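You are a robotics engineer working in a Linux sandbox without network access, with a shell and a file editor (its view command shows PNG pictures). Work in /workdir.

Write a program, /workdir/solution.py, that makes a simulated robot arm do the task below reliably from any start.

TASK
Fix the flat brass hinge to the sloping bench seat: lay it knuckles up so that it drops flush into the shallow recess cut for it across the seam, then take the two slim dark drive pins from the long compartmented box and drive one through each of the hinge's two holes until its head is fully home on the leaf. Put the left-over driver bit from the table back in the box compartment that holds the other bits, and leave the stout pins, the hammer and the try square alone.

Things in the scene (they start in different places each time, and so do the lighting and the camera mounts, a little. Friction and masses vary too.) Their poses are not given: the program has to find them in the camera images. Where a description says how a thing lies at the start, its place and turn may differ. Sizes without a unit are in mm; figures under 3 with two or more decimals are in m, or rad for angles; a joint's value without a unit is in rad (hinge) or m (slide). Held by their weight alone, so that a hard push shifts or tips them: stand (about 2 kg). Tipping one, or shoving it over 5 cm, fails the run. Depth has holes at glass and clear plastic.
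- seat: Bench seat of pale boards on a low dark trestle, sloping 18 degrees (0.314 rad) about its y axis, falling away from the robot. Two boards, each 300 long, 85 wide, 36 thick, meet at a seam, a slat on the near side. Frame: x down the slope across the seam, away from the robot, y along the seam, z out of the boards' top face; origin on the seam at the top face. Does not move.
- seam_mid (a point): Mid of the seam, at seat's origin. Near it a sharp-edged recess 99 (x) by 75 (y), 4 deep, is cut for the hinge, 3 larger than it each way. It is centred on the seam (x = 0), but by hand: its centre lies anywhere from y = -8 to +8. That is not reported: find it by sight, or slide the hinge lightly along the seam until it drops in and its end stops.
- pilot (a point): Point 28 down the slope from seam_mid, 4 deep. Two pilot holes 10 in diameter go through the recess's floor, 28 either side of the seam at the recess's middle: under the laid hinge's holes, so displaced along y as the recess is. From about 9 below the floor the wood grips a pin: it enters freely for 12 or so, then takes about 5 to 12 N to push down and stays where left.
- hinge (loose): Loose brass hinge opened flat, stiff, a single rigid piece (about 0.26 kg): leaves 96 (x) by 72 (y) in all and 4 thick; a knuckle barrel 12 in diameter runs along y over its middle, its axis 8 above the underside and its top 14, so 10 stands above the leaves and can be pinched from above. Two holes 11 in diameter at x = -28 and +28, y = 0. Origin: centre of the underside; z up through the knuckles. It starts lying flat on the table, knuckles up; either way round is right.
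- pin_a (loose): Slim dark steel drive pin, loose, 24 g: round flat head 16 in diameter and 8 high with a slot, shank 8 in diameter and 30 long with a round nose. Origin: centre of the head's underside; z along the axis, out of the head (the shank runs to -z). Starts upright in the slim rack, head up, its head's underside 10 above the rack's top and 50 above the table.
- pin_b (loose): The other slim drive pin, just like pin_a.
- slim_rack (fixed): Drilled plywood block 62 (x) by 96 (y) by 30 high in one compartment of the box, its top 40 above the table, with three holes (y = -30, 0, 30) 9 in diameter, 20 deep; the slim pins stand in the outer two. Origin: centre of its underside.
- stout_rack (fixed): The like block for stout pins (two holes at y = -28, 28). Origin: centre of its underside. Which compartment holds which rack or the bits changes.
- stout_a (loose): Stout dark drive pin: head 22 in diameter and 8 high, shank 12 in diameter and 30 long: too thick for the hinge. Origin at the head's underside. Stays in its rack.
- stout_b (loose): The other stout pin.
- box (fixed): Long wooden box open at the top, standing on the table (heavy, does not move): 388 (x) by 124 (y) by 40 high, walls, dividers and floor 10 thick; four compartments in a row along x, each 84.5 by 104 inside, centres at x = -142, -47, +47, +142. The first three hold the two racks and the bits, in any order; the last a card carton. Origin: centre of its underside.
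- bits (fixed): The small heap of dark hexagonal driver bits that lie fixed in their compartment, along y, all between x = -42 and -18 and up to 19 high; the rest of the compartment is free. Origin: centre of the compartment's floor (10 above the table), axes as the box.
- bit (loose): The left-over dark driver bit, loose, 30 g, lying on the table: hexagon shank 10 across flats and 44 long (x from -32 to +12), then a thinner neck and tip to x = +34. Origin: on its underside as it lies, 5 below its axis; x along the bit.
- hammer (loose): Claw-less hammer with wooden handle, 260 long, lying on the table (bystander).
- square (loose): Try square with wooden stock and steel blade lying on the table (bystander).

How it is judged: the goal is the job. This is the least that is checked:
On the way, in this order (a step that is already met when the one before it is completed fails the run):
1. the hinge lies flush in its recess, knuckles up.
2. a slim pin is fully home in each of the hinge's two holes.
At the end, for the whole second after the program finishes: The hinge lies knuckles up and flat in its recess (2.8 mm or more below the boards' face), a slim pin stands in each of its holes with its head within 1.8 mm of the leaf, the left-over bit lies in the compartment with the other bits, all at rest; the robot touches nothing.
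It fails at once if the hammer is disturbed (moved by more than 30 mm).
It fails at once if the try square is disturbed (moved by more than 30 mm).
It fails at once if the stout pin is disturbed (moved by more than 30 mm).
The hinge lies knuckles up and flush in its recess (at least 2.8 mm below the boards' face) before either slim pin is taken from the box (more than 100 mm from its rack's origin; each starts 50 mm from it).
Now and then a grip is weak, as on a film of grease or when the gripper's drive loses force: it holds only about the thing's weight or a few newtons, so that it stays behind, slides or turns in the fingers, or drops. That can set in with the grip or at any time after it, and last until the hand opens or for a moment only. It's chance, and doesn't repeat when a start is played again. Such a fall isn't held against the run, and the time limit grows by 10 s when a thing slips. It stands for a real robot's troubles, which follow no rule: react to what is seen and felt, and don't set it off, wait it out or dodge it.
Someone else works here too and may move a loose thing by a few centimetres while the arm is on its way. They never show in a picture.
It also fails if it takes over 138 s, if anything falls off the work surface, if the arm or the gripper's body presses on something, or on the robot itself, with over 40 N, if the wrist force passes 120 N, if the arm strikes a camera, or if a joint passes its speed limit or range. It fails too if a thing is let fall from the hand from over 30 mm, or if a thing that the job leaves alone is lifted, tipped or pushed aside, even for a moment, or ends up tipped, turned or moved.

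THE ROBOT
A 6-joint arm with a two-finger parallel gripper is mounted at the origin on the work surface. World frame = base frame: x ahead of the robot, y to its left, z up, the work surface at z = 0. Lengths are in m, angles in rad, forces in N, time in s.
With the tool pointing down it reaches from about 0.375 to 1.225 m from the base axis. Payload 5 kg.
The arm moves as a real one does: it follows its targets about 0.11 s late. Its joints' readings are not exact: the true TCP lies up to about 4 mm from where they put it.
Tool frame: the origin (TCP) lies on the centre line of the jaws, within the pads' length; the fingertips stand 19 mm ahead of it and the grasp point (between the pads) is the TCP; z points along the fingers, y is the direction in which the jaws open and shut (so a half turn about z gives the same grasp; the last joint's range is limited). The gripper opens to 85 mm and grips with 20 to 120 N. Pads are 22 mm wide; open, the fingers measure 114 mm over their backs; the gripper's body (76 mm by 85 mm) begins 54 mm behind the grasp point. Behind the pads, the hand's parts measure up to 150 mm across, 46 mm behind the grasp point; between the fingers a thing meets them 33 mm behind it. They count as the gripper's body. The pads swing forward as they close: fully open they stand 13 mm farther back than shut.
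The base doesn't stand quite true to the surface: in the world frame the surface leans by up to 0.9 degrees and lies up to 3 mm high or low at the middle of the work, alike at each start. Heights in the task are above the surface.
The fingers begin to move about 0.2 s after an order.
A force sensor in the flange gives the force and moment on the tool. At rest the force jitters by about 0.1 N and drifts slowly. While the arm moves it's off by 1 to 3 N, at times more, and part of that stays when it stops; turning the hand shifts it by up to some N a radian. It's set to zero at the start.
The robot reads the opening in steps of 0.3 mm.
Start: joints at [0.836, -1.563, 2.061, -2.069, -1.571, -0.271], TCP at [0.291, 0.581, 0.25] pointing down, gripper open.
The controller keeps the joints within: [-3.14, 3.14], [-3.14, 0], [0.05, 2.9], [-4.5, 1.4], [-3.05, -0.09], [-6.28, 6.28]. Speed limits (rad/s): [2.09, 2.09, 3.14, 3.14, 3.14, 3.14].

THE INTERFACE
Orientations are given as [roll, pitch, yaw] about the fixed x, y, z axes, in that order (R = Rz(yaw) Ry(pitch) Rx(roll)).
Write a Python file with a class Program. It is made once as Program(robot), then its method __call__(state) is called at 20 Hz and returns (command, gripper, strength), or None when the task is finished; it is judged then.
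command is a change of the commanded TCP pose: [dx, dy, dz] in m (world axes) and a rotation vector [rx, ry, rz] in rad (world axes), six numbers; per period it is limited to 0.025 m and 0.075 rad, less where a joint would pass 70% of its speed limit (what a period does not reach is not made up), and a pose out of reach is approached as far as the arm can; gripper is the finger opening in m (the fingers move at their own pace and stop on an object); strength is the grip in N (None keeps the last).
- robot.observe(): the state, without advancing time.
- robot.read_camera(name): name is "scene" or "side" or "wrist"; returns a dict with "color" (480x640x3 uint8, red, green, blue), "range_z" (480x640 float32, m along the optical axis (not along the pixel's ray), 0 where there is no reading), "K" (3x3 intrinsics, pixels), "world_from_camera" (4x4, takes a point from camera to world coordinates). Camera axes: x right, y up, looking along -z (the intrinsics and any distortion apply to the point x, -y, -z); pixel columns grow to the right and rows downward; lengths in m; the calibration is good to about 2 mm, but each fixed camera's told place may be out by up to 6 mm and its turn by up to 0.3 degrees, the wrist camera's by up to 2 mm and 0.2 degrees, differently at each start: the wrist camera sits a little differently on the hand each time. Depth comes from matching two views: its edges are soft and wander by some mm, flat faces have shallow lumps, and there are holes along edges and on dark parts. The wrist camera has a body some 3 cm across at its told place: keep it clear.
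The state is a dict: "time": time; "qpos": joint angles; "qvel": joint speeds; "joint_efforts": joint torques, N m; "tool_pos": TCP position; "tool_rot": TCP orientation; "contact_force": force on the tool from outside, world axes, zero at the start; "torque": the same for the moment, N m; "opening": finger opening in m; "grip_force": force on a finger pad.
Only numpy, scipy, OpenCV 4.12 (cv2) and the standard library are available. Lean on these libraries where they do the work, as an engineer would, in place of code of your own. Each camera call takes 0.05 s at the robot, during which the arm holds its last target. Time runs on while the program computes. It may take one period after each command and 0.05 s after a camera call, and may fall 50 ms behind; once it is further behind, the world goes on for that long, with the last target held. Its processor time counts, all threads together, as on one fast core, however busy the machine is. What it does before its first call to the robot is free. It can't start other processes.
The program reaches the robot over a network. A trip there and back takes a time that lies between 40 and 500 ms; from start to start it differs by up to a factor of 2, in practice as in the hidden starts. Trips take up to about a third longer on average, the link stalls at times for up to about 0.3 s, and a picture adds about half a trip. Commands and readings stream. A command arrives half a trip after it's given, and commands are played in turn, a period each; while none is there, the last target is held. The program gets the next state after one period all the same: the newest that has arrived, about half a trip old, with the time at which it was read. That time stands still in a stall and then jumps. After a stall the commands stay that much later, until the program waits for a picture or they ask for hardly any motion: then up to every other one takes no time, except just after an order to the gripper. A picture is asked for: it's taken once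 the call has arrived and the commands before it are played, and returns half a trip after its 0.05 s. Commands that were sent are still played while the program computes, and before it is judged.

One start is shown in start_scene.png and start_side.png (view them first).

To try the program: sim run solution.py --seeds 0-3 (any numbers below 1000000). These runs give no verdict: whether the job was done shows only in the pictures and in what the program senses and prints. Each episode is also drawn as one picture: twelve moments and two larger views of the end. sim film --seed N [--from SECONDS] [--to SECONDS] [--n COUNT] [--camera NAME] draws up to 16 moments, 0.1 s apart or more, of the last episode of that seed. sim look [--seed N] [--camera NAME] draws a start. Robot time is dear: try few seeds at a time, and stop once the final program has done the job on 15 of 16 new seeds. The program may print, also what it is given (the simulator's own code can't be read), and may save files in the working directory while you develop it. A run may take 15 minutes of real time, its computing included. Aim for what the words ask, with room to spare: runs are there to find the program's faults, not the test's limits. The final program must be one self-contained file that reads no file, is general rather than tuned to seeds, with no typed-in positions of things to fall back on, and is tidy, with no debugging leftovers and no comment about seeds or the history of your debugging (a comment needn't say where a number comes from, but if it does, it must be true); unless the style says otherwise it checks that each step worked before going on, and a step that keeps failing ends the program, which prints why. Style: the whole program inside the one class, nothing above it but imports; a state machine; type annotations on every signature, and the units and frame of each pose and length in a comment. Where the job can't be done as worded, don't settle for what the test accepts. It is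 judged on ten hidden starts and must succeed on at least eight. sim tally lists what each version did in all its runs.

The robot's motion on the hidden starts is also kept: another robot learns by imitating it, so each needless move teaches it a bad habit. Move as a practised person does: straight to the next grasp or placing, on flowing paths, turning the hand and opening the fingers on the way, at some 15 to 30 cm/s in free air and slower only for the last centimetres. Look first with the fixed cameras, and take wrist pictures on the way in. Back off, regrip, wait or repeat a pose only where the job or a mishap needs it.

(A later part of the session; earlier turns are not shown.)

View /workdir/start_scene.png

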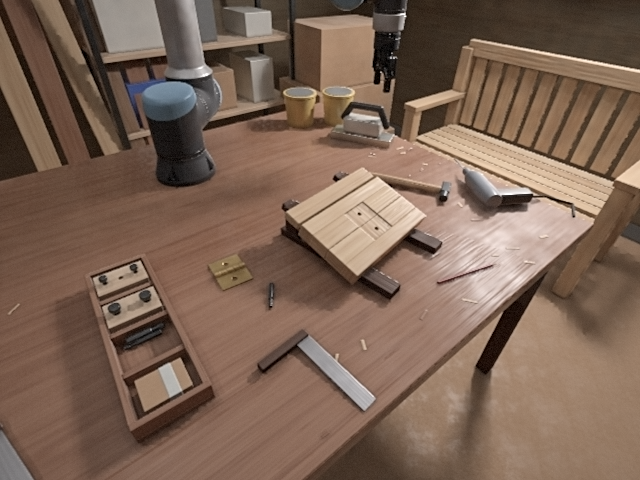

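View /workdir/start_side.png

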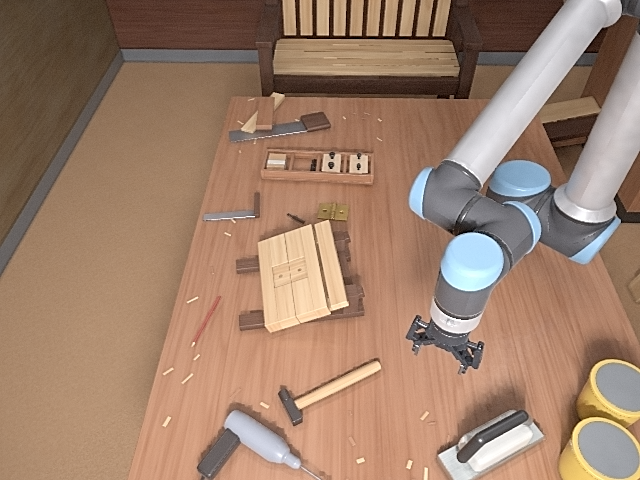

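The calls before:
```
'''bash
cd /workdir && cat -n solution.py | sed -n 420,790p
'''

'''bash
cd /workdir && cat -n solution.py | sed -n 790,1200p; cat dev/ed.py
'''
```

```text
   420	        ways = np.array(list(product(places, (0, 0.17, -0.17), (0, 0.3, -0.3, 0.45, -0.45), (0, 0.3, -0.3), (0, np.pi))))
   421	        for place, roll, pitch, skew, side in ways[np.argsort(np.abs(ways - ways[0]) @ (40, 5, 2, 4, 0.3))]:
   422	            middle = self._frame(self._world(rod, (0, 0, place)), self.ground[:3, 2], rod[:3, 2])
   423	            middle = self._facing(middle, self.goal[:3, 0]) @ self._shift(z=0.016 * abs(roll) + 0.006 * abs(pitch))
   424	            yield self._hand(middle @ self._shift(yaw=skew) @ self._turn((roll, pitch, 0)), height, side)
   425	
   426	    def _search_views(self) -> list[Array]:
   427	        """TCP poses, pointing down, that overlook the place of a loss and then the rest of the work area."""
   428	        spots = [self.lost_at, self._world(self.recess, (0.17, 0, 0)),
   429	                 (self.recess[:3, 3] + self.box[:3, 3]) / 2, self.box[:3, 3]]
   430	        spots.sort(key=lambda spot: np.linalg.norm(spot[:2] - self.lost_at[:2]))
   431	        grounds = [self._laid_on(self._shift(*spot), self.table) for spot in spots]
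   432	        return [self._hand(self._frame(ground[:3, 3], ground[:3, 2], self.goal[:3, 0]) @ self._shift(x=-0.05), 0.24)
   433	                for ground in grounds]
   434	
   435	    def _search_rod(self, shape: tuple) -> Action:
   436	        """Looks from one search view after another. Returns the pose of a lying rod, or None."""
   437	        for view in self._search_views():
   438	            yield from self._travel(view)
   439	            picture = yield from self._look()
   440	            rod = self._see_lying_rod(picture, shape, self._shift(*self.lost_at))
   441	            if rod is not None:
   442	                return rod
   443	        return None
   444	
   445	    def _home(self, hole: float) -> Array:
   446	        """Pose of a pin that is home in the hole at x = `hole`: in the pilot hole, a little towards the leaf's."""
   447	        x, y, z = self._local(self.recess, self._world(self.hinge, (hole, 0, self.LEAF)))
   448	        return self.recess @ self._shift(hole + (x - hole) / 3, y / 3, z)
   449	
   450	    def _in_bits_compartment(self, point: Array) -> bool:
   451	        """Whether a point is in or above the compartment that holds the bits."""
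   452	        return bool(np.all(np.abs(self._local(self.box, point)[:2] - (self.bits_x, 0)) < (0.042, 0.052)))
   453	
   454	    def _hinge_is_flush(self, recess: Array) -> bool:
   455	        """Whether every corner of the hinge's underside is within 1.2 mm of the floor of `recess`."""
   456	        corners = self._world(self.hinge, [(x, y, 0) for x in (-0.048, 0.048) for y in (-0.036, 0.036)])
   457	        return bool(self._local(recess, corners)[:, 2].max() < 0.0012)
   458	
   459	    # ------------------------------------------------------------------ motion
   460	
   461	    def _order(self, pose: Array) -> Order:
   462	        """The order that makes `pose` the commanded TCP pose. Also keeps the estimate of the link's delay."""
   463	        step = pose[:3, 3] - self.goal[:3, 3]
   464	        turn = Rotation.from_matrix(pose[:3, :3] @ self.goal[:3, :3].T).as_rotvec()
   465	        self.goal = pose
   466	        self.sent.appendleft(pose[:3, 3])
   467	        if len(self.sent) == self.sent.maxlen and np.linalg.norm(self.sent[8] - self.sent[9]) > 0.005:
   468	            self.delay = self.PERIOD * np.argmin(np.linalg.norm(np.array(self.sent) - self.state["tool_pos"], axis=1))
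   469	        return np.concatenate([step, turn]), self.jaws, self.strength
   470	
   471	    def _wait(self, seconds: float) -> Action:
   472	        """Holds the commanded pose."""
   473	        for _ in range(round(seconds / self.PERIOD)):
   474	            yield self._order(self.goal)
   475	
   476	    def _look(self) -> Action:
   477	        """Lets the arm come to rest and returns a wrist picture. Also zeroes the force reading, and adopts the
   478	        arm's pose if the controller has cut an order short."""
   479	        yield from self._wait(0.15)
   480	        picture = self._picture("wrist")
   481	        self.sent.clear()
   482	        yield self._order(self.goal)
   483	        while np.linalg.norm(self.state["tool_pos"] - self.goal[:3, 3]) > 0.0012:
   484	            yield from self._wait(0.2)
   485	            if np.abs(self.state["qvel"]).max() < 0.005:
   486	                self.goal = self._tool(self.state)
   487	        self.rest_force = self.state["contact_force"]
   488	        return picture
   489	
   490	    def _grip(self, name: str, pose: Array, width: float, strength: float) -> Action:
   491	        """Closes on the thing at `pose`. Returns whether the fingers stopped at about `width`; reopens if not."""
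   492	        opened, self.jaws, self.strength = self.jaws, 0.0, strength
   493	        opening, since = opened, self.state["time"]
   494	        for _ in range(round(3.0 / self.PERIOD)):
   495	            yield self._order(self.goal)
   496	            if abs(self.state["opening"] - opening) > 0.0004:
   497	                opening, since = self.state["opening"], self.state["time"]
   498	            if opening < opened - 0.002 and self.state["time"] - since > 0.12:
   499	                break
   500	        if abs(opening + self.FINGER_GIVE * strength - width) > 0.0035:
   501	            yield from self._release(opened)
   502	            return False
   503	        self.held = np.linalg.inv(self.goal) @ pose
   504	        across = self.held[:3, np.argmax(np.abs(self.held[1, :3]))]
   505	        self.held = self._turn(np.cross(across, (0, np.sign(across[1]), 0))) @ self.held  # the pads square it ...
   506	        self.held[1, 3] = 0.0                                                             # ... and centre it
   507	        self.holding, self.held_width = name, opening
   508	        self.gripped_in, self.gripped_at = self.name, self.goal[:3, 3]
   509	        return True
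   510	
   511	    def _release(self, opening: float) -> Action:
   512	        """Opens the fingers and gives them time to let go."""
   513	        self.jaws, self.holding = opening, ""
   514	        yield from self._wait(0.4)
   515	
   516	    def _bear_down(self, normal: Array) -> Action:
   517	        """Presses against `normal`, by 3 mm at most, until it takes more than the wood's grip can give.
   518	        Returns whether that happened about where it was expected."""
   519	        start = self.goal[:3, 3]
   520	        while True:
   521	            yield from self._wait(self.delay + 0.15)
   522	            force = (self.state["contact_force"] - self.rest_force) @ normal
   523	            self.pressing = self.state["time"] + 1.5
   524	            further = (start - self.goal[:3, 3]) @ normal
   525	            if force > 14 or further > 0.0025:
   526	                return bool(force > 14 and further < 0.0009)
   527	            deeper = min((26 - force) / self.STIFFNESS, 0.001)
   528	            for _ in range(3):
   529	                yield self._order(self._shift(*-normal * deeper / 3) @ self.goal)
   530	
   531	    def _back_off(self, direction: Array) -> Action:
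   532	        """Returns to 3 mm short of where the arm was stopped and waits for the force to fall."""
   533	        blocked = self._tool(self.state)
   534	        for _ in range(3):
   535	            yield self._order(self._shift(*(blocked[:3, 3] + 0.003 * direction - self.goal[:3, 3]) * 0.7) @ self.goal)
   536	        yield from self._wait(self.delay + 0.1)
   537	
   538	    def _approach(self, target: Array, straight: float, creep: float = 0.0, along: Optional[Array] = None) -> Action:
   539	        """Swings onto the line of approach (the held thing's z axis, else the tool's, unless `along` is given),
   540	        follows it over the last `straight` and goes at a crawl over the last `creep`."""
   541	        if along is None:
   542	            along = (target @ self.held)[:3, 2] if self.holding else -target[:3, 2]
   543	        start, end = self.goal[:3, 3], target[:3, 3]
   544	        corner = end + along * max(straight, (straight + (start - end) @ along) / 2)
   545	        path = np.vstack([self._bend(start, corner, end + along * straight), np.linspace(end + along * straight, end, 30)])
   546	        self.way_out = along * straight
   547	        yield from self._follow(path, target, 0.0, straight, creep)
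   548	
   549	    def _travel(self, target: Array, arrive: float = 0.0) -> Action:
   550	        """Moves to `target` in one sweep, just high enough over whatever stands between. It leaves the way it
   551	        came in, and the last `arrive` is straight down."""
   552	        start, end, leave = self.goal[:3, 3], target[:3, 3], self.way_out
   553	        out = leave / np.linalg.norm(leave) if leave.any() else self.table[:3, 2]
   554	        leave, back = float(np.linalg.norm(leave)), self.table[:3, 2]
   555	        radius, hang = self.LOADS[self.holding]
   556	        nearby = self.obstacles[np.all(np.abs(self.obstacles[:, :2] - (start + end)[:2] / 2)
   557	                                       < np.abs(end - start)[:2] / 2 + 0.15, axis=1)]
   558	        rises = np.array([leave and leave + 0.035, arrive and arrive + 0.035])
   559	        for _ in range(20):
   560	            top, far_top = start + out * rises[0], end + back * rises[1]
   561	            run = (far_top - top) * min(0.5, 0.13 / (np.linalg.norm(far_top - top) + 1e-9))
   562	            first, last = start + out * max(leave, rises[0] - 0.08), end + back * max(arrive, rises[1] - 0.08)
   563	            path = np.vstack([np.linspace(start, first, 30), self._bend(first, top, top + run),
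   564	                              np.linspace(top + run, far_top - run, 30),
   565	                              self._bend(far_top - run, far_top, last), np.linspace(last, end, 30)])
   566	            probes = path[30:-30:2]
   567	            aside = np.minimum(np.linalg.norm(np.cross(probes - start, out), axis=1),
   568	                               np.linalg.norm(np.cross(probes - end, back), axis=1))
   569	            apart, above = spatial.distance.cdist(probes[:, :2], nearby[:, :2]), probes[:, 2:] - nearby[:, 2]
   570	            grazes = (aside > 0.008) & np.any(((apart < radius) & (above < hang + 0.015))
   571	                                              | ((apart < 0.08) & (above < -0.025)), axis=1)
   572	            if not grazes.any():
   573	                break
   574	            gone = np.linalg.norm(probes[grazes] - start, axis=1) < np.linalg.norm(probes[grazes] - end, axis=1)
   575	            rises += 0.012 * np.array([gone.any(), not gone.all()])
   576	        self.way_out = back * arrive
   577	        yield from self._follow(path, target, leave, arrive, 0.0)
   578	
   579	    def _follow(self, path: Array, target: Array, leave: float, arrive: float, creep: float) -> Action:
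   580	        """Runs along a path of TCP positions, turning to the target's orientation between the straight stretches
   581	        `leave` and `arrive`. Raises Slip if the held thing is lost and Bump on a hard contact."""
   582	        distance = np.concatenate([[0], np.cumsum(np.linalg.norm(np.diff(path, axis=0), axis=1) + 1e-7)])
   583	        along = np.linspace(0, distance[-1], 240)
   584	        path = interpolate.interp1d(distance, path, axis=0)(along)
   585	        share = np.clip((along - leave) / max(along[-1] - leave - arrive, 1e-6), 0, 1)
   586	        share = (1 - np.cos(np.pi * share)) / 2
   587	        first, last = self._attitude(self.goal), self._attitude(target)
   588	        first[2] += 2 * np.pi * round((self.yaw - first[2]) / (2 * np.pi))
   589	        last[2] = min((yaw for yaw in last[2] + 2 * np.pi * np.arange(-1, 2) if abs(yaw) < 4.5),
   590	                      key=lambda yaw: abs(yaw - first[2]))  # the shorter way round, within the last joint's range
   591	        course = np.hstack([path, first + share[:, None] * (last - first)])
   592	
   593	        # Turning is counted as distance, so that one speed profile limits both.
   594	        steps = np.diff(course, axis=0) * (self.FREE_SPEED / np.array([self.FREE_SPEED] * 3 + [self.LEAN_RATE] * 2 + [self.TURN_RATE]))
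   595	        lengths = np.linalg.norm(steps, axis=1) + 1e-9
   596	        progress = np.concatenate([[0], np.cumsum(lengths)])
   597	        curvature = np.linalg.norm(np.gradient(steps / lengths[:, None], axis=0), axis=1) / lengths
   598	        curvature = ndimage.uniform_filter1d(np.append(curvature, 0), 9) + 1e-6
   599	        left = progress[-1] - progress
   600	        limit = np.minimum(self.FREE_SPEED, np.sqrt(1.5 * self.ACCELERATION / np.abs(curvature)))
   601	        limit = np.minimum(limit, 0.02 + (3.0 if arrive else 5.0) * np.maximum(left - creep, 0))
   602	        limit = np.minimum(limit, 0.04 + 4.0 * progress) if leave else limit
   603	        limit[[0, -1]] = 0
   604	        ramp = 2 * self.ACCELERATION * progress
   605	        speed = np.sqrt(np.minimum(np.minimum.accumulate(limit ** 2 - ramp) + ramp,
   606	                                   np.minimum.accumulate((limit ** 2 + ramp)[::-1])[::-1] - ramp).clip(1e-8))
   607	        times = np.concatenate([[0], np.cumsum(2 * lengths / (speed[1:] + speed[:-1]))])
   608	        ticks = interpolate.interp1d(times, course, axis=0)(np.linspace(0, times[-1], int(times[-1] / self.PERIOD) + 2))
   609	
   610	        for tick, previous in zip(ticks[1:], ticks):
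   611	            self.yaw = tick[5]
   612	            yield self._order(self._shift(*tick[:3]) @ self._turn((*tick[3:5], 0)) @ self._shift(yaw=tick[5]) @ self.FLIP)
   613	            if np.linalg.norm(self.state["contact_force"] - self.rest_force) > 32 and self.pressing < self.state["time"]:
   614	                raise self.Bump
   615	            if self.holding and self.state["opening"] < self.held_width - 0.005:
   616	                self.lost_at, self.way_out = self.state["tool_pos"], np.zeros(3)
   617	                for fade in (0.8, 0.6, 0.4, 0.2):
   618	                    yield self._order(self._shift(*(tick - previous)[:3] * fade) @ self.goal)
   619	                raise self.Slip
   620	
   621	    def _attitude(self, pose: Array) -> Array:
   622	        """The hand's orientation as a lean (x, y of a rotation vector) after a yaw, all in rad."""
   623	        axis = np.cross((0, 0, 1), -pose[:3, 2])
   624	        lean = axis / np.sinc(np.arccos(np.clip(-pose[2, 2], -1, 1)) / np.pi)
   625	        upright = self._turn(-lean) @ pose
   626	        return np.array([lean[0], lean[1], np.arctan2(upright[1, 0], upright[0, 0])])
   627	
   628	    @staticmethod
   629	    def _bend(start: Array, corner: Array, end: Array) -> Array:
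   630	        """Points on the parabola from `start` to `end` that rounds `corner`."""
   631	        t = np.linspace(0, 1, 30)[:, None]
   632	        return (1 - t) ** 2 * start + 2 * t * (1 - t) * corner + t ** 2 * end
   633	
   634	    def _hand(self, frame: Array, height: float, yaw: float = 0.0) -> Array:
   635	        """The TCP pose `height` above `frame`, pointing at it, with the camera's side turned `yaw` from its x."""
   636	        return frame @ self._shift(z=height, yaw=yaw) @ self.FLIP
   637	
   638	    def _carrying(self, pose: Array) -> Array:
   639	        """The TCP pose that puts the held thing at `pose`."""
   640	        return pose @ np.linalg.inv(self.held)
   641	
   642	    def _clearance(self, hand: Array) -> float:
   643	        """Least distance (m) from the hand at a TCP pose to what is in the way."""
   644	        points = self._local(hand, self.in_the_way[np.linalg.norm(self.in_the_way - hand[:3, 3], axis=1) < 0.17])
   645	        jaw = self.jaws / 2
   646	        parts = np.array([((0, 0, -0.004), (0.011, jaw + 0.015, 0.018)),       # m, tool frame: middle, half size
   647	                          ((0, 0, -0.024), (0.014, jaw + 0.022, 0.005)),       # of the fingers, their roots,
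   648	                          ((0, 0, -0.037), (0.015, jaw + 0.032, 0.010)),       # the links,
   649	                          ((0, 0, -0.052), (0.019, jaw / 2 + 0.048, 0.006)),
   650	                          ((0, 0, -0.080), (0.019, jaw / 4 + 0.062, 0.022)),   # the knuckles,
   651	                          ((0, 0, -0.130), (0.038, 0.043, 0.076)),             # the body
   652	                          (self.camera_in_tool[:3, 3], (0.02, 0.02, 0.02))])   # and the camera
   653	        return float(self._box_distance(np.abs(points[:, None] - parts[:, 0]) - parts[:, 1]).min(initial=1.0))
   654	
   655	    def _roomiest(self, hands: Iterable[Array]) -> Array:
   656	        """The first TCP pose that clears the obstacles by 7 mm, or else the one that clears them best."""
   657	        tried = []
   658	        for hand in hands:
   659	            tried.append((self._clearance(hand), hand))
   660	            if tried[-1][0] > 0.007:
   661	                break
   662	        return max(tried, key=lambda entry: entry[0])[1]
   663	
   664	    # ------------------------------------------------------------------ seeing
   665	
   666	    def _picture(self, camera: str) -> Picture:
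   667	        """Takes a picture. Adds each pixel's point (nan without depth), hue, saturation and value; for the
   668	        wrist camera also the TCP pose at that moment and a mask of the pixels that show the hand."""
   669	        picture = dict(self.robot.read_camera(camera))
   670	        pose = picture["world_from_camera"].copy()
   671	        if camera == "wrist":
   672	            picture["tool"] = pose @ np.linalg.inv(self.camera_in_tool)
   673	            pose[:3, 3] += picture["tool"][:3, :3] @ self.mount_error
   674	        picture["pose"] = pose
   675	        (fx, _, cx), (_, fy, cy) = picture["K"][:2]
   676	        depth = np.where(picture["range_z"] > 0, picture["range_z"], np.nan)
   677	        columns, rows = np.arange(depth.shape[1]), np.arange(depth.shape[0])[:, None]
   678	        rays = np.dstack([depth * (columns - cx) / fx, depth * (cy - rows) / fy, -depth])  # m, camera frame
   679	        picture["points"] = cv2.transform(rays.astype(np.float32), pose[:3])
   680	        picture["hsv"] = cv2.cvtColor(cv2.blur(picture["color"].astype(np.float32), (3, 3)), cv2.COLOR_RGB2HSV)
   681	        picture["hand"] = np.zeros(depth.shape, bool)
   682	        if camera == "wrist":
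   683	            x, y, z = cv2.split(self._local(picture["tool"], picture["points"]))  # m, tool frame
   684	            off_centre = np.abs(y) - self.state["opening"] / 2
   685	            pads = (np.abs(x) < 0.014) & (z < self.TIP + 0.003) & (off_centre > -0.001) & (off_centre < 0.017)
   686	            picture["hand"] = cv2.dilate((pads | (z < -0.012)).astype(np.uint8), np.ones((7, 7))) > 0
   687	        return picture
   688	
   689	    def _calibrate_wrist(self) -> bool:
   690	        """Finds the wrist camera's mounting error from where it sees the open pads."""
   691	        picture = self._picture("wrist")
   692	        self.camera_in_tool = np.linalg.inv(self.goal) @ picture["pose"]
   693	        x, y, z = cv2.split(self._local(self.goal, picture["points"]))  # m, tool frame as the camera has it
   694	        pads = (z > -0.022) & (z < -0.002)
   695	        faces = pads & (np.abs(x) < 0.006) & (np.abs(y) < 0.047)
   696	        flanks = pads & (x > 0.006) & (np.abs(np.abs(y) - 0.046) < 0.002)
   697	        if min(np.sum(faces & (y < 0)), np.sum(faces & (y > 0)), np.sum(flanks)) < 30:
   698	            return False
   699	        left, right = np.median(y[faces & (y < 0)]), np.median(y[faces & (y > 0)])
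   700	        middle = np.median(x[flanks]) - 0.011
   701	        # The tip is the strongest edge along the inner face of the pad that is turned to the camera.
   702	        along = np.arange(0.0, 0.012, 0.00005)
   703	        face = np.stack(np.broadcast_arrays(middle + np.linspace(-0.004, 0.004, 15)[:, None], left, along), -1)
   704	        pixels = self._project(picture, self._world(self.goal, face)).astype(np.float32)
   705	        shade = cv2.remap(picture["color"].astype(np.float32), pixels, None, cv2.INTER_CUBIC).mean(axis=(0, 2))
   706	        tip = along[np.argmax(ndimage.gaussian_filter1d(shade, 10, order=1))]
   707	        self.mount_error = -np.array([middle, (left + right) / 2, tip - 0.0060])
   708	        return bool(np.linalg.norm(self.mount_error) < 0.006)
   709	
   710	    def _see_layout(self, picture: Picture) -> Optional[str]:
   711	        """Finds the rough poses of everything in a scene picture. Returns the name of what is missing."""
   712	        points, hsv = picture["points"].reshape(-1, 3), picture["hsv"].reshape(-1, 3)
   713	        reach = np.hypot(points[:, 0], points[:, 1])
   714	        inside = (points[:, 0] > 0) & (reach > 0.25) & (reach < 1.2) & (np.abs(points[:, 2] - 0.08) < 0.11)
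   715	        points, hsv = points[inside], hsv[inside]
   716	        self.table = self._fit_plane(points[points[:, 2] < 0.03], 0.003)
   717	        height = self._local(self.table, points)[:, 2]
   718	        self.obstacles = self._thin(points[height > 0.02])
   719	        seat, box = self._see_seat(points[height > 0.05]), self._see_box(points)
   720	        if seat is None or box is None:
   721	            return "seat" if seat is None else "box"
   722	        self.recess, self.box = seat @ self._shift(z=-self.LEAF), box
   723	        between = (seat[:3, 3] + box[:3, 3]) / 2 + np.array(list(product(np.linspace(-0.1, 0.1, 11), (-0.05, 0, 0.05), (0,))))
   724	        room = spatial.distance.cdist(between[:, :2], self._thin(points[height > 0.007])[:, :2]).min(axis=1)
   725	        self.open_table = between[np.argmax(room)]
   726	
   727	        in_box = self._local(box, points)
   728	        low = (height > 0) & (height < 0.018) & np.any(np.abs(in_box[:, :2]) > (0.2, 0.068), axis=1)
   729	        table_hue = np.median(hsv[np.abs(height) < 0.002, 0])
   730	        yellow = points[low & (hsv[:, 0] > table_hue + 5) & (hsv[:, 0] < 80)]
   731	        patches = [self._rectangle(yellow[part]) for part in self._clusters(yellow, 0.006, 150)]
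   732	        misfits = [abs(length - 0.1) + abs(width - 0.074) for _, length, width in patches]
   733	        if min(misfits, default=1.0) > 0.035:
   734	            return "hinge"
   735	        self.hinge = patches[int(np.argmin(misfits))][0]
   736	
   737	        # The bit is a dull sliver of the right size with bare table all round it.
   738	        redness = hsv[:, 1] * hsv[:, 2]
   739	        dull = points[low & (height > 0.003) & (redness < 0.7 * np.median(redness[np.abs(height) < 0.002]))]
   740	        best = 0.045
   741	        for part in self._clusters(dull, 0.004, 40):
   742	            pose, length, width = self._rectangle(dull[part])
   743	            misfit = abs(length - 0.067) + abs(width - 0.013)
   744	            if misfit < best:
   745	                around = self._top_view(picture, pose, 0.002, 0.05)[1][10:-10]
   746	                misfit += 0.1 * (1 - np.mean(np.abs(np.vstack([around[:6], around[-6:]])) < 0.005))
   747	            if misfit < best:
   748	                best, self.bit = misfit, self._frame(self._world(pose, (0, 0, 0.005)), pose[:3, 0], pose[:3, 2])
   749	        return "bit" if best == 0.045 else None
   750	
   751	    def _see_obstacles(self, picture: Picture, thing: Array, low: tuple, high: tuple) -> None:
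   752	        """Replaces the obstacles in sight of a wrist picture by what it shows of them, and picks out those that may
   753	        be in the way of a grip: all but the ground and the thing itself, which fills the box from `low` to `high`
   754	        (m, in the frame `thing`)."""
   755	        depth = picture["range_z"]
   756	        sound = (cv2.morphologyEx(depth, cv2.MORPH_GRADIENT, np.ones((3, 3))) < 0.008) & (depth > 0) & ~picture["hand"]
   757	        column, row = np.round(self._project(picture, self.obstacles)).T
   758	        inside = np.flatnonzero((column >= 0) & (column < depth.shape[1]) & (row >= 0) & (row < depth.shape[0]))
   759	        seen = depth[row[inside].astype(int), column[inside].astype(int)]
   760	        superseded = inside[seen > -self._local(picture["pose"], self.obstacles[inside])[:, 2] - 0.005]
   761	        points = picture["points"][sound][::5]
   762	        self.obstacles = self._thin(np.vstack([np.delete(self.obstacles, superseded, axis=0),
   763	                                               points[self._local(self.table, points)[:, 2] > 0.007]]))
   764	        local, over_ground = self._local(thing, self.obstacles), self._local(self.ground, self.obstacles)
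   765	        itself = np.all((local > np.subtract(low, 0.005)) & (local < np.add(high, 0.005)), axis=1)
   766	        ground = (np.linalg.norm(over_ground, axis=1) < 0.08) & (over_ground[:, 2] < 0.007)
   767	        self.obstacles, self.in_the_way = self.obstacles[~itself], self.obstacles[~itself & ~ground]
   768	
   769	    def _see_seat(self, points: Array) -> Optional[Array]:
   770	        """Pose of the seat: the face that slopes 18 degrees and is 0.3 m long."""
   771	        up = self.table[:3, 2]
   772	        for part in self._clusters(points, 0.012, 1000):
   773	            face = points[part]
   774	            for tolerance in (0.003, 0.002):
   775	                plane = self._fit_plane(face, tolerance)
   776	                plane = self._frame(plane[:3, 3], plane[:3, 2], -up)
   777	                local = self._local(plane, face)
   778	                low, high = np.percentile(local[np.abs(local[:, 2]) < 0.003], (0.5, 99.5), axis=0)
   779	                face = face[local[:, 0] > high[0] - 0.15]  # drops the slat, which lies lower than the boards
   780	            if abs(np.arccos(plane[:3, 2] @ up) - 0.314) < 0.06 and abs(high[1] - low[1] - 0.3) < 0.03:
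   781	                return plane @ self._shift(high[0] - 0.083, (low[1] + high[1]) / 2)
   782	        return None
   783	
   784	    def _see_box(self, points: Array) -> Optional[Array]:
   785	        """Pose of the box. Also notes which compartments hold the slim pins and the bits."""
   786	        rim = points[np.abs(self._local(self.table, points)[:, 2] - 0.039) < 0.007]
   787	        for part in self._clusters(rim, 0.008, 500):
   788	            box, length, width = self._rectangle(rim[part])
   789	            if abs(length - 0.395) > 0.025 or abs(width - 0.124) > 0.02:
   790	                continue
```

```text
   790	                continue
   791	            for pose in (box, box @ self._shift(yaw=np.pi)):
   792	                x, y, z = self._local(pose, points).T
   793	                contents = [z[(np.abs(x - middle) < 0.035) & (np.abs(y) < 0.045)] for middle in self.COMPARTMENTS]
   794	                hollow = np.array([np.mean(heights < 0.025) for heights in contents])
   795	                heads = np.array([np.mean(heights > 0.05) for heights in contents])
   796	                bits = int(np.argmax(hollow))
   797	                if bits < 3 and heads[3] < 0.02:
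   798	                    slim = min((k for k in range(3) if k != bits), key=heads.__getitem__)
   799	                    self.slim_x, self.bits_x = self.COMPARTMENTS[slim], self.COMPARTMENTS[bits]
   800	                    return pose
   801	        return None
   802	
   803	    def _see_recess(self, picture: Picture) -> Optional[Array]:
   804	        """Pose of the recess, from the boards' face and the two dark pilot holes."""
   805	        frame = self._see_boards(picture)
   806	        if frame is None:
   807	            return None
   808	        step, half = 0.0005, 0.07  # m per pixel and half width of the top view
   809	        colour, height = self._top_view(picture, frame, step, half)
   810	        shade = np.log(colour.mean(axis=2) + 10)
   811	        shade[height > 0.008] = np.median(shade[np.abs(height) < 0.008])
   812	        darkness = cv2.medianBlur((cv2.GaussianBlur(shade, (0, 0), 16) - cv2.GaussianBlur(shade, (0, 0), 5)), 3)
   813	        apart = round(self.HOLES[1] / step)
   814	        pairs = np.minimum(darkness[:, 2 * apart:], darkness[:, :-2 * apart])[70:-70]
   815	        row, column = np.unravel_index(np.argmax(pairs), pairs.shape)
   816	        if pairs[row, column] < 0.1:
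   817	            return None
   818	        frame = frame @ self._shift((column + apart) * step - half, (row + 70) * step - half)
   819	        outline = [self._circle(x, 0.005) for x in self.HOLES] + [self._seam(-0.034, 0.034)]
   820	        return self._snap(picture, frame, np.vstack(outline), True)
   821	
   822	    def _see_boards(self, picture: Picture) -> Optional[Array]:
   823	        """The recess pose, with its height and tilt renewed from the boards around it. Also notes their tone."""
   824	        x, y, z = cv2.split(np.abs(self._local(self.recess, picture["points"])))
   825	        face = (x < 0.072) & (y < 0.13) & (z < 0.018) & ((x > 0.06) | (y > 0.052)) & ~picture["hand"]
   826	        if face.sum() < 2000:
   827	            return None
   828	        self.wood_tone = float(np.median(self._tone(picture["hsv"][face])))
   829	        plane = self._fit_plane(picture["points"][face], 0.0015) @ self._shift(z=-self.LEAF)
   830	        return self._laid_on(self.recess, plane)
   831	
   832	    def _see_hinge(self, picture: Picture, near: Array, radius: float, any_yaw: bool = True) -> Optional[Array]:
   833	        """Pose of the hinge, if it is knuckles up within `radius` of the pose `near`. Unless `any_yaw`, it is
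   834	        taken to be turned much as `near` is, and its barrel need not show."""
   835	        tone = self._tone(picture["hsv"])
   836	        brass = (tone > (self.wood_tone + self.BRASS_TONE) / 2) & (tone < 80) & (picture["hsv"][..., 2] > 25)
   837	        x, y, _ = cv2.split(self._local(near, picture["points"]))
   838	        box_x, box_y, _ = cv2.split(np.abs(self._local(self.box, picture["points"])))
   839	        around = (np.hypot(x, y) < radius) & ~picture["hand"] & ((box_x > 0.2) | (box_y > 0.065))  # racks look alike
   840	        solid = around & (cv2.morphologyEx(brass.astype(np.uint8), cv2.MORPH_OPEN, np.ones((9, 9))) > 0)
   841	        if solid.sum() < 1500:
   842	            return None
   843	        leaf = self._laid_on(near, self._fit_plane(picture["points"][solid], 0.0012))
   844	        if any_yaw:
   845	            beside = cv2.morphologyEx(solid.astype(np.uint8), cv2.MORPH_CLOSE, np.ones((35, 35))) > 0
   846	            barrel = self._local(leaf, picture["points"][around & beside])
   847	            barrel = barrel[np.abs(barrel[:, 2] - 0.009) < 0.002, :2]
   848	            if len(barrel) < 150:
   849	                return None
   850	            dx, dy, x, y = cv2.fitLine(barrel, cv2.DIST_WELSCH, 0.004, 1e-5, 1e-3).ravel()
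   851	            leaf = leaf @ self._shift(x, y, yaw=np.arctan2(-dx * np.sign(dy), abs(dy)))
   852	
   853	        # Roughly: where a rectangle of the hinge's size takes in most brass and least else.
   854	        step, half = 0.001, 0.1  # m per pixel and half width of the top view
   855	        visible = ~picture["hand"] & ~(self._local(leaf, picture["points"])[..., 2] > 0.003)
   856	        votes = self._top_view(picture, leaf, step, half, np.where(brass, 1, -1) * visible)[0]
   857	        matches = []
   858	        for degrees in np.arange(-15, 16, 1.5):
   859	            turned = cv2.warpAffine(votes, cv2.getRotationMatrix2D((half / step,) * 2, degrees, 1), votes.shape)
   860	            _, score, _, pixel = cv2.minMaxLoc(cv2.blur(turned, (95, 71), borderType=cv2.BORDER_CONSTANT))
   861	            matches.append((score, degrees, pixel))
   862	        score, degrees, pixel = max(matches)
   863	        if any_yaw and score < 0.25:
   864	            return None
   865	        leaf = leaf @ self._shift(yaw=np.radians(degrees)) @ self._shift(*np.array(pixel) * step - half)
   866	
   867	        # Exactly: the leaves' upper edges, and the lower edges of the flanks that face the camera.
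   868	        edges = []
   869	        for side in (-1, 1):
   870	            edges += [np.linspace((0.048 * side, -0.034, side, 0), (0.048 * side, 0.034, side, 0), 40),
   871	                      np.linspace((0.01, 0.036 * side, 0, side), (0.046, 0.036 * side, 0, side), 24),
   872	                      np.linspace((-0.01, 0.036 * side, 0, side), (-0.046, 0.036 * side, 0, side), 24)]
   873	        upper = np.vstack(edges)
   874	        camera = self._local(leaf, picture["pose"][:3, 3])
   875	        lower = upper[np.sum((camera[:2] - upper[:, :2]) * upper[:, 2:], axis=1) > 0]
   876	        lower[:, :2] += (camera[:2] - lower[:, :2]) * self.LEAF / (camera[2] + self.LEAF)
   877	        sunk = np.linalg.norm(self._local(self.recess, leaf[:3, 3]) - (0, 0, self.LEAF)) < 0.01
   878	        return self._snap(picture, leaf, upper if sunk else np.vstack([upper, lower]), False) @ self._shift(z=-self.LEAF)
   879	
   880	    def _see_laid_hinge(self, picture: Picture, any_yaw: bool) -> bool:
   881	        """Renews the poses of the hinge and of the recess, which a push may have shifted. Returns whether both
   882	        were seen."""
   883	        recess, hinge = self._see_boards(picture), self._see_hinge(picture, self.hinge, 0.08, any_yaw)
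   884	        if recess is None or hinge is None:
   885	            return False
   886	        self.hinge = hinge
   887	        if self._hinge_is_flush(recess):
   888	            offset = self._local(recess, hinge[:3, 3])[:2]
   889	            recess = recess @ self._shift(*offset - np.clip(offset, -0.002, 0.002))
   890	        seam = np.vstack([self._seam(0.04, 0.075), self._seam(-0.075, -0.04)])
   891	        face = recess @ self._shift(z=self.LEAF)
   892	        self.recess = recess @ self._shift(x=self._local(face, self._snap(picture, face, seam, True, rigid=True)[:3, 3])[0])
   893	        return True
   894	
   895	    def _see_head_gap(self, picture: Picture, hole: float) -> Optional[float]:
   896	        """Gap (m) between the leaf and the head of the pin in the hole at x = `hole`; None if the hole is empty."""
   897	        x, y, z = cv2.split(self._local(self.hinge @ self._shift(hole, 0, self.LEAF), picture["points"]))
   898	        top = (np.hypot(x, y) < 0.006) & (z > 0.005) & ~picture["hand"]
   899	        return float(np.median(z[top])) - self.HEAD if top.sum() > 60 else None
   900	
   901	    def _see_held_pin(self, picture: Picture) -> None:
   902	        """Renews the held pin's pose in the hand if it has slid or turned by more than the fit's own scatter."""
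   903	        pin = picture["tool"] @ self.held
   904	        near = np.linalg.norm(self._local(pin, picture["points"]), axis=2) < self.SHANK + 0.006
   905	        between = np.abs(self._local(picture["tool"], picture["points"])[..., 1]) < self.HEAD - 0.002
   906	        surface = cv2.erode((near & between & ~picture["hand"]).astype(np.uint8), np.ones((5, 5))) > 0
   907	        if surface.sum() < 60:
   908	            return
   909	        seen, _ = self._fit_rod(picture["points"][surface], pin, self.PIN, free=(0, 2, 4))
   910	        ends = [(0, 0, self.HEAD), (0, 0, -self.SHANK)]
   911	        if np.linalg.norm(self._world(seen, ends) - self._world(pin, ends), axis=1).max() > 0.0013:
   912	            self.held = np.linalg.inv(picture["tool"]) @ seen
   913	
   914	    def _see_head(self, picture: Picture, top: Array) -> Array:
   915	        """Pose of an upright slim pin, refined from the rough pose `top` of its head's upper face."""
   916	        local = self._local(top, picture["points"])
   917	        face = (np.hypot(local[..., 0], local[..., 1]) < 0.006) & (np.abs(local[..., 2]) < 0.004)
   918	        top = top @ self._shift(z=float(np.median(local[face, 2])))
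   919	        rim = self._circle(0.0, self.PIN[0][2])
   920	        camera = self._local(top, picture["pose"][:3, 3])[:2]
   921	        far_side = rim[:, 2:] @ camera < 0.2 * np.linalg.norm(camera)  # on the near side the flank hides the edge
   922	        return self._snap(picture, top, rim[far_side], True, rigid=True) @ self._shift(z=-self.HEAD)
   923	
   924	    def _see_racked_pins(self, picture: Picture) -> list[Array]:
   925	        """Poses of the slim pins that stand in their rack."""
   926	        rack = self.box @ self._shift(self.slim_x, z=0.04)  # middle of the rack's top
   927	        x, y, z = cv2.split(self._local(rack, picture["points"]))
   928	        around = (np.abs(x) < 0.04) & (np.abs(y) < 0.058) & ~picture["hand"]
   929	        if np.sum(around & (np.abs(z) < 0.01)) < 2000:
   930	            return []
   931	        rack = self._laid_on(rack, self._fit_plane(picture["points"][around & (np.abs(z) < 0.01)], 0.0012))
   932	        points = picture["points"][around]
   933	        points = points[np.abs(self._local(rack, points)[:, 2] - 0.021) < 0.0055]
   934	        pins = []
   935	        for part in self._clusters(points, 0.002, 150):
   936	            local = self._local(rack, points[part])
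   937	            low, high = np.percentile(local, (2, 98), axis=0)
   938	            if np.all(np.abs(high - low - 0.014)[:2] < 0.004):
   939	                x, y, _ = (low + high) / 2
   940	                pins.append(self._see_head(picture, rack @ self._shift(x, y, np.median(local[:, 2]))))
   941	        return pins
   942	
   943	    @staticmethod
   944	    def _tone(hsv: Array) -> Array:
   945	        """How yellow and how deep a colour is: hue in degrees plus 25 times saturation."""
   946	        return hsv[..., 0] + 25 * hsv[..., 1]
   947	
   948	    @staticmethod
   949	    def _steel(picture: Picture) -> Array:
   950	        """Mask of the pixels that are grey or black and not the hand."""
   951	        red, _, blue = cv2.split(cv2.blur(picture["color"].astype(np.float32), (3, 3)))
   952	        return ((red - blue < 0.13 * red + 6) | (red < 0.4 * cv2.blur(red, (61, 61)))) & ~picture["hand"]
   953	
   954	    def _see_lying_rod(self, picture: Picture, shape: tuple, near: Array) -> Optional[Array]:
   955	        """Pose of the loose rod that lies nearest to the pose `near`, with x off the face that it lies on.
   956	        Also notes that face as the ground."""
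   957	        points = picture["points"][::2, ::2][~(self._steel(picture) | picture["hand"])[::2, ::2]]
   958	        radius = shape[0][2]
   959	        for rod in sorted(self._see_rods(picture, shape), key=lambda rod: np.linalg.norm(rod[:2, 3] - near[:2, 3])):
   960	            in_heap = np.all(np.abs(self._local(self.box, rod[:3, 3]) - (self.bits_x - 0.03, 0, 0.018)) < (0.014, 0.05, 0.012))
   961	            below = points[(np.linalg.norm(points - rod[:3, 3], axis=1) < 0.035) & (points[:, 2] < rod[2, 3] + 0.002)]
   962	            if (in_heap and shape is self.BIT) or len(below) < 30:
   963	                continue
   964	            ground = self._fit_plane(below, 0.0012)
   965	            if ground[2, 2] < 0.9:
   966	                ground = self._frame(rod[:3, 3] - radius * self.table[:3, 2], self.table[:3, 2], self.table[:3, 0])
   967	            height = self._local(ground, rod[:3, 3])[2]
   968	            if height > radius - 0.003:
   969	                self.ground = self._laid_on(self._shift(*rod[:3, 3]), ground)
   970	                sunk = max(radius - 0.0005 - height, 0)
   971	                return self._frame(rod[:3, 3] + sunk * ground[:3, 2], rod[:3, 2], ground[:3, 2])
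   972	        return None
   973	
   974	    def _see_rods(self, picture: Picture, shape: tuple) -> list[Array]:
   975	        """Poses of the steel rods of the given shape that lie in view."""
   976	        height = cv2.medianBlur(np.nan_to_num(picture["points"][..., 2], nan=1.0), 5)
   977	        steel = self._steel(picture) & (cv2.morphologyEx(height, cv2.MORPH_TOPHAT, np.ones((61, 61))) > 0.003)
   978	        labels, _ = ndimage.label(cv2.morphologyEx(steel.astype(np.uint8), cv2.MORPH_CLOSE, np.ones((7, 7))))
   979	        length = shape[0][1] - shape[1][0]
   980	        rods = []
   981	        for label in np.flatnonzero(np.bincount(labels.ravel())[1:] > 120) + 1:
   982	            points = picture["points"][(labels == label) & steel & (picture["range_z"] > 0)]
   983	            if len(points) < 80:
   984	                continue
   985	            axis = np.linalg.eigh(np.cov(points.T))[1][:, 2]
   986	            rough = self._frame(points.mean(axis=0), axis, self.table[:3, 2])
   987	            low, high = np.percentile(self._local(rough, points), (1, 99), axis=0)
   988	            if abs(high[2] - low[2] - length) > 0.2 * length or high[1] - low[1] > 0.02 or abs(axis[2]) > 0.75:
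   989	                continue
   990	            middle = rough @ self._shift(-0.003, 0, (low[2] + high[2]) / 2)
   991	            fits = [self._fit_rod(points, middle @ turn @ self._shift(z=length / 2 - shape[0][1]), shape)
   992	                    for turn in (np.eye(4), self.FLIP)]
   993	            pose, misfit = min(fits, key=lambda fit: fit[1])
   994	            if misfit < 0.001:
   995	                rods.append(pose)
   996	        return rods
   997	
   998	    def _fit_rod(self, points: Array, rough: Array, shape: tuple, free: tuple = (0, 1, 2, 3, 4)) -> tuple[Array, float]:
   999	        """Fits a rod's surface to points by moving the pose `rough` in the `free` ones of its five ways (along
  1000	        x, y, z, about x, y). Returns the pose and the mean misfit (m)."""
  1001	        local = self._local(rough, points[::len(points) // 400 + 1]).astype(float)
  1002	
  1003	        def moved(change: np.ndarray) -> np.ndarray:
  1004	            x, y, z, roll, pitch = change @ np.diag([0.001, 0.001, 0.001, 0.05, 0.05])[list(free)]
  1005	            return self._shift(x, y, z) @ self._turn((roll, pitch, 0))
  1006	
  1007	        def gaps(change: np.ndarray) -> np.ndarray:
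  1008	            x, y, z = self._local(moved(change), local).T
  1009	            return 1000 * np.min([self._box_distance(np.column_stack([np.hypot(x, y) - radius,
  1010	                                                                      np.maximum(low - z, z - high)]))
  1011	                                  for low, high, radius in shape], axis=0)
  1012	
  1013	        fit = optimize.least_squares(gaps, np.zeros(len(free)), loss="soft_l1", f_scale=0.5, max_nfev=15)
  1014	        return rough @ moved(fit.x), float(np.mean(np.abs(fit.fun))) / 1000
  1015	
  1016	    def _snap(self, picture: Picture, frame: Array, outline: Array, dark_inside: bool, rigid: bool = False) -> Array:
  1017	        """Slides `frame` in its plane by a few mm until the outline lies on edges in the picture. Unless `rigid`, it
  1018	        also turns, and the outline may grow or shrink a little to take up the camera's error of scale.
  1019	        Each row of the outline is a point (x, y in m, in `frame`) and its outward normal."""
  1020	        step, half = 0.00025, float(np.abs(outline[:, :2]).max()) + 0.008
  1021	        colour, height = self._top_view(picture, frame, step, half)
  1022	        shade = cv2.GaussianBlur(np.log(colour + 25), (0, 0), 1.2)
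  1023	        hidden = cv2.dilate(cv2.medianBlur((height > 0.004).astype(np.uint8), 3), np.ones((9, 9))) > 0
  1024	        slopes = [cv2.Sobel(shade, cv2.CV_32F, 1 - k, k) * ~hidden[..., None] for k in (0, 1)]
  1025	        x, y, normal_x, normal_y = outline.T.astype(np.float32)
  1026	
  1027	        def fittest(centre: np.ndarray, *spreads: np.ndarray) -> np.ndarray:
  1028	            trials = centre + np.stack(np.meshgrid(*spreads), -1).reshape(-1, 4)
  1029	            dx, dy, angle, size = trials.T[..., None].astype(np.float32)
  1030	            columns, rows = (size * x - angle * y + dx + half) / step, (size * y + angle * x + dy + half) / step
  1031	            across = sum(cv2.remap(slope, columns, rows, cv2.INTER_LINEAR) * normal[:, None]
  1032	                         for slope, normal in zip(slopes, (normal_x, normal_y)))
  1033	            contrast = (across if dark_inside else np.abs(across)) @ np.ones(3, np.float32)
  1034	            return trials[np.argmax(np.arcsinh(contrast).sum(axis=1))]
  1035	
  1036	        loose, wide, fine = float(not rigid), np.linspace(-0.003, 0.003, 13), np.linspace(-1, 1, 5)
  1037	        best = fittest(np.array([0, 0, 0, 1.0]), wide, wide, np.unique(loose * np.linspace(-0.045, 0.045, 9)), fine[2:3])
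  1038	        for reach in (1.0, 0.3):
  1039	            best = fittest(best, 0.0006 * reach * fine, 0.0006 * reach * fine,
  1040	                           np.unique(0.01 * loose * reach * fine), np.unique(0.012 * loose * reach * fine))
  1041	        return frame @ self._shift(best[0], best[1], yaw=best[2])
  1042	
  1043	    def _top_view(self, picture: Picture, frame: Array, step: float, half: float,
  1044	                  layer: Optional[Array] = None) -> tuple[Array, Array]:
  1045	        """The picture's colour (or another layer) laid onto the xy plane of `frame`, over +-`half` at `step` per
  1046	        pixel, and the height above that plane of what each pixel shows."""
  1047	        size = (round(2 * half / step) + 1,) * 2
  1048	        to_camera = (np.linalg.inv(picture["pose"]) @ frame)[:3, [0, 1, 3]]
  1049	        warp = picture["K"] @ np.diag([1, -1, -1]) @ to_camera @ [[step, 0, -half], [0, step, -half], [0, 0, 1]]
  1050	        layer = picture["color"] if layer is None else layer
  1051	        height = np.where(picture["hand"], 1, self._local(frame, picture["points"])[..., 2])
  1052	        return (cv2.warpPerspective(layer.astype(np.float32), warp, size, flags=cv2.INTER_LINEAR | cv2.WARP_INVERSE_MAP),
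  1053	                cv2.warpPerspective(height, warp, size, flags=cv2.INTER_NEAREST | cv2.WARP_INVERSE_MAP, borderValue=1))
  1054	
  1055	    def _project(self, picture: Picture, points: Array) -> Array:
  1056	        """Pixel (column, row) of each point."""
  1057	        pixels = (self._local(picture["pose"], points) * (1, -1, -1)) @ picture["K"].T
  1058	        return pixels[..., :2] / pixels[..., 2:]
  1059	
  1060	    def _fit_plane(self, points: Array, tolerance: float) -> Array:
  1061	        """A frame, z upwards, on the plane that has most points within `tolerance` (RANSAC, then least squares)."""
  1062	        points = points[::len(points) // 4000 + 1].astype(float)
  1063	        a, b, c = points[self.rng.integers(len(points), size=(3, 60))]
  1064	        normals = np.cross(b - a, c - a)
  1065	        near = np.abs(points @ normals.T - np.sum(a * normals, axis=1)) < tolerance * np.linalg.norm(normals, axis=1)
  1066	        near = near[:, np.argmax(near.sum(axis=0))]
  1067	        for _ in range(3):
  1068	            centre, normal = points[near].mean(axis=0), np.linalg.eigh(np.cov(points[near].T))[1][:, 0]
  1069	            near = np.abs((points - centre) @ normal) < tolerance
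  1070	        return self._frame(centre, np.copysign(1, normal[2]) * normal, np.array([1.0, 0, 0]))
  1071	
  1072	    def _rectangle(self, points: Array) -> tuple[Array, float, float]:
  1073	        """Pose on the table (x along its length), length and width of the least rectangle around the points."""
  1074	        (x, y), sides, degrees = cv2.minAreaRect(self._local(self.table, points)[:, :2].astype(np.float32))
  1075	        yaw = np.radians(degrees) + (0 if sides[0] > sides[1] else np.pi / 2)
  1076	        return self.table @ self._shift(x, y, yaw=np.arctan(np.tan(yaw))), max(sides), min(sides)
  1077	
  1078	    @staticmethod
  1079	    def _clusters(points: Array, cell: float, least: int) -> Iterator[Array]:
  1080	        """Masks of the groups of at least `least` points that hang together on a grid seen from above."""
  1081	        if len(points) >= least:
  1082	            cells = ((points[:, :2] - points[:, :2].min(axis=0)) / cell).astype(int)
  1083	            grid = np.zeros(cells.max(axis=0) + 1, bool)
  1084	            grid[tuple(cells.T)] = True
  1085	            labels = ndimage.label(grid, np.ones((3, 3)))[0][tuple(cells.T)]
  1086	            for label in np.flatnonzero(np.bincount(labels) >= least):
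  1087	                yield labels == label
  1088	
  1089	    @staticmethod
  1090	    def _thin(points: Array) -> Array:
  1091	        """One point per occupied 6 mm cube."""
  1092	        return points[np.unique(np.floor(points / 0.006).astype(np.int64) @ (1, 1 << 10, 1 << 20), return_index=True)[1]]
  1093	
  1094	    @staticmethod
  1095	    def _circle(x: float, radius: float) -> Array:
  1096	        """Outline (see _snap) of a circle about (x, 0)."""
  1097	        angles = np.linspace(0, 2 * np.pi, 40, endpoint=False)
  1098	        normals = np.column_stack([np.cos(angles), np.sin(angles)])
  1099	        return np.hstack([(x, 0) + radius * normals, normals])
  1100	
  1101	    @staticmethod
  1102	    def _seam(start: float, end: float) -> Array:
  1103	        """Outline (see _snap) of the dark gap between the boards, from y = `start` to `end`."""
  1104	        return np.vstack([np.linspace((0.0005 * side, start, side, 0), (0.0005 * side, end, side, 0), 30)
  1105	                          for side in (-1, 1)])
  1106	
  1107	    # ------------------------------------------------------------------ geometry
  1108	
  1109	    @staticmethod
  1110	    def _shift(x: float = 0.0, y: float = 0.0, z: float = 0.0, yaw: float = 0.0) -> Array:
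  1111	        """The pose at (x, y, z), turned by `yaw` about z."""
  1112	        cos, sin = np.cos(yaw), np.sin(yaw)
  1113	        return np.array([[cos, -sin, 0, x], [sin, cos, 0, y], [0, 0, 1, z], [0, 0, 0, 1]], float)
  1114	
  1115	    @staticmethod
  1116	    def _turn(rotation_vector: Any) -> Array:
  1117	        """The pose that is turned about the origin by a rotation vector."""
  1118	        pose = np.eye(4)
  1119	        pose[:3, :3] = Rotation.from_rotvec(rotation_vector).as_matrix()
  1120	        return pose
  1121	
  1122	    @staticmethod
  1123	    def _frame(origin: Array, z_axis: Array, towards: Array) -> Array:
  1124	        """The pose at `origin` with the given z axis and its x axis as near to `towards` as can be."""
  1125	        z = z_axis / np.linalg.norm(z_axis)
  1126	        y = np.cross(z, towards)
  1127	        y /= np.linalg.norm(y)
  1128	        return np.vstack([np.column_stack([np.cross(y, z), y, z, origin]), (0, 0, 0, 1)])
  1129	
  1130	    def _facing(self, pose: Array, direction: Array) -> Array:
  1131	        """`pose`, turned half round about z if that brings its x axis nearer to `direction`."""
  1132	        return pose if pose[:3, 0] @ direction > 0 else pose @ self._shift(yaw=np.pi)
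  1133	
  1134	    def _laid_on(self, pose: Array, plane: Array) -> Array:
  1135	        """`pose` moved and tilted onto the xy plane of `plane`."""
  1136	        origin = pose[:3, 3] - self._local(plane, pose[:3, 3])[2] * plane[:3, 2]
  1137	        return self._frame(origin, plane[:3, 2], pose[:3, 0])
  1138	
  1139	    @staticmethod
  1140	    def _local(frame: Array, points: Array) -> Array:
  1141	        """Points (last axis x, y, z) expressed in `frame`."""
  1142	        if points.ndim == 3:
  1143	            return cv2.transform(points, np.linalg.inv(frame)[:3])
  1144	        return ((points - frame[:3, 3]) @ frame[:3, :3]).astype(points.dtype)
  1145	
  1146	    @staticmethod
  1147	    def _world(frame: Array, points: Any) -> Array:
  1148	        """Points given in `frame`, expressed in its parent frame."""
  1149	        return np.asarray(points) @ frame[:3, :3].T + frame[:3, 3]
  1150	
  1151	    @staticmethod
  1152	    def _box_distance(excess: Array) -> Array:
  1153	        """Signed distance to a box, from how far each point (row) lies beyond its faces along each axis."""
  1154	        return np.linalg.norm(np.maximum(excess, 0), axis=-1) + np.minimum(excess.max(axis=-1), 0)
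  1155	
  1156	    @staticmethod
  1157	    def _tool(state: dict[str, Any]) -> Array:
  1158	        """The TCP pose in a state."""
  1159	        pose = np.eye(4)
  1160	        pose[:3, :3], pose[:3, 3] = Rotation.from_euler("xyz", state["tool_rot"]).as_matrix(), state["tool_pos"]
  1161	        return pose
s=open('/workdir/solution.py').read()
def rep(a,b,n=1):
    global s
    assert s.count(a)==n,(s.count(a),a); s=s.replace(a,b)
def between(a,b,new):
    global s
    i=s.index(a);j=s.index(b,i); s=s[:i]+new+s[j:]
def save(): open('/workdir/solution.py','w').write(s)
```

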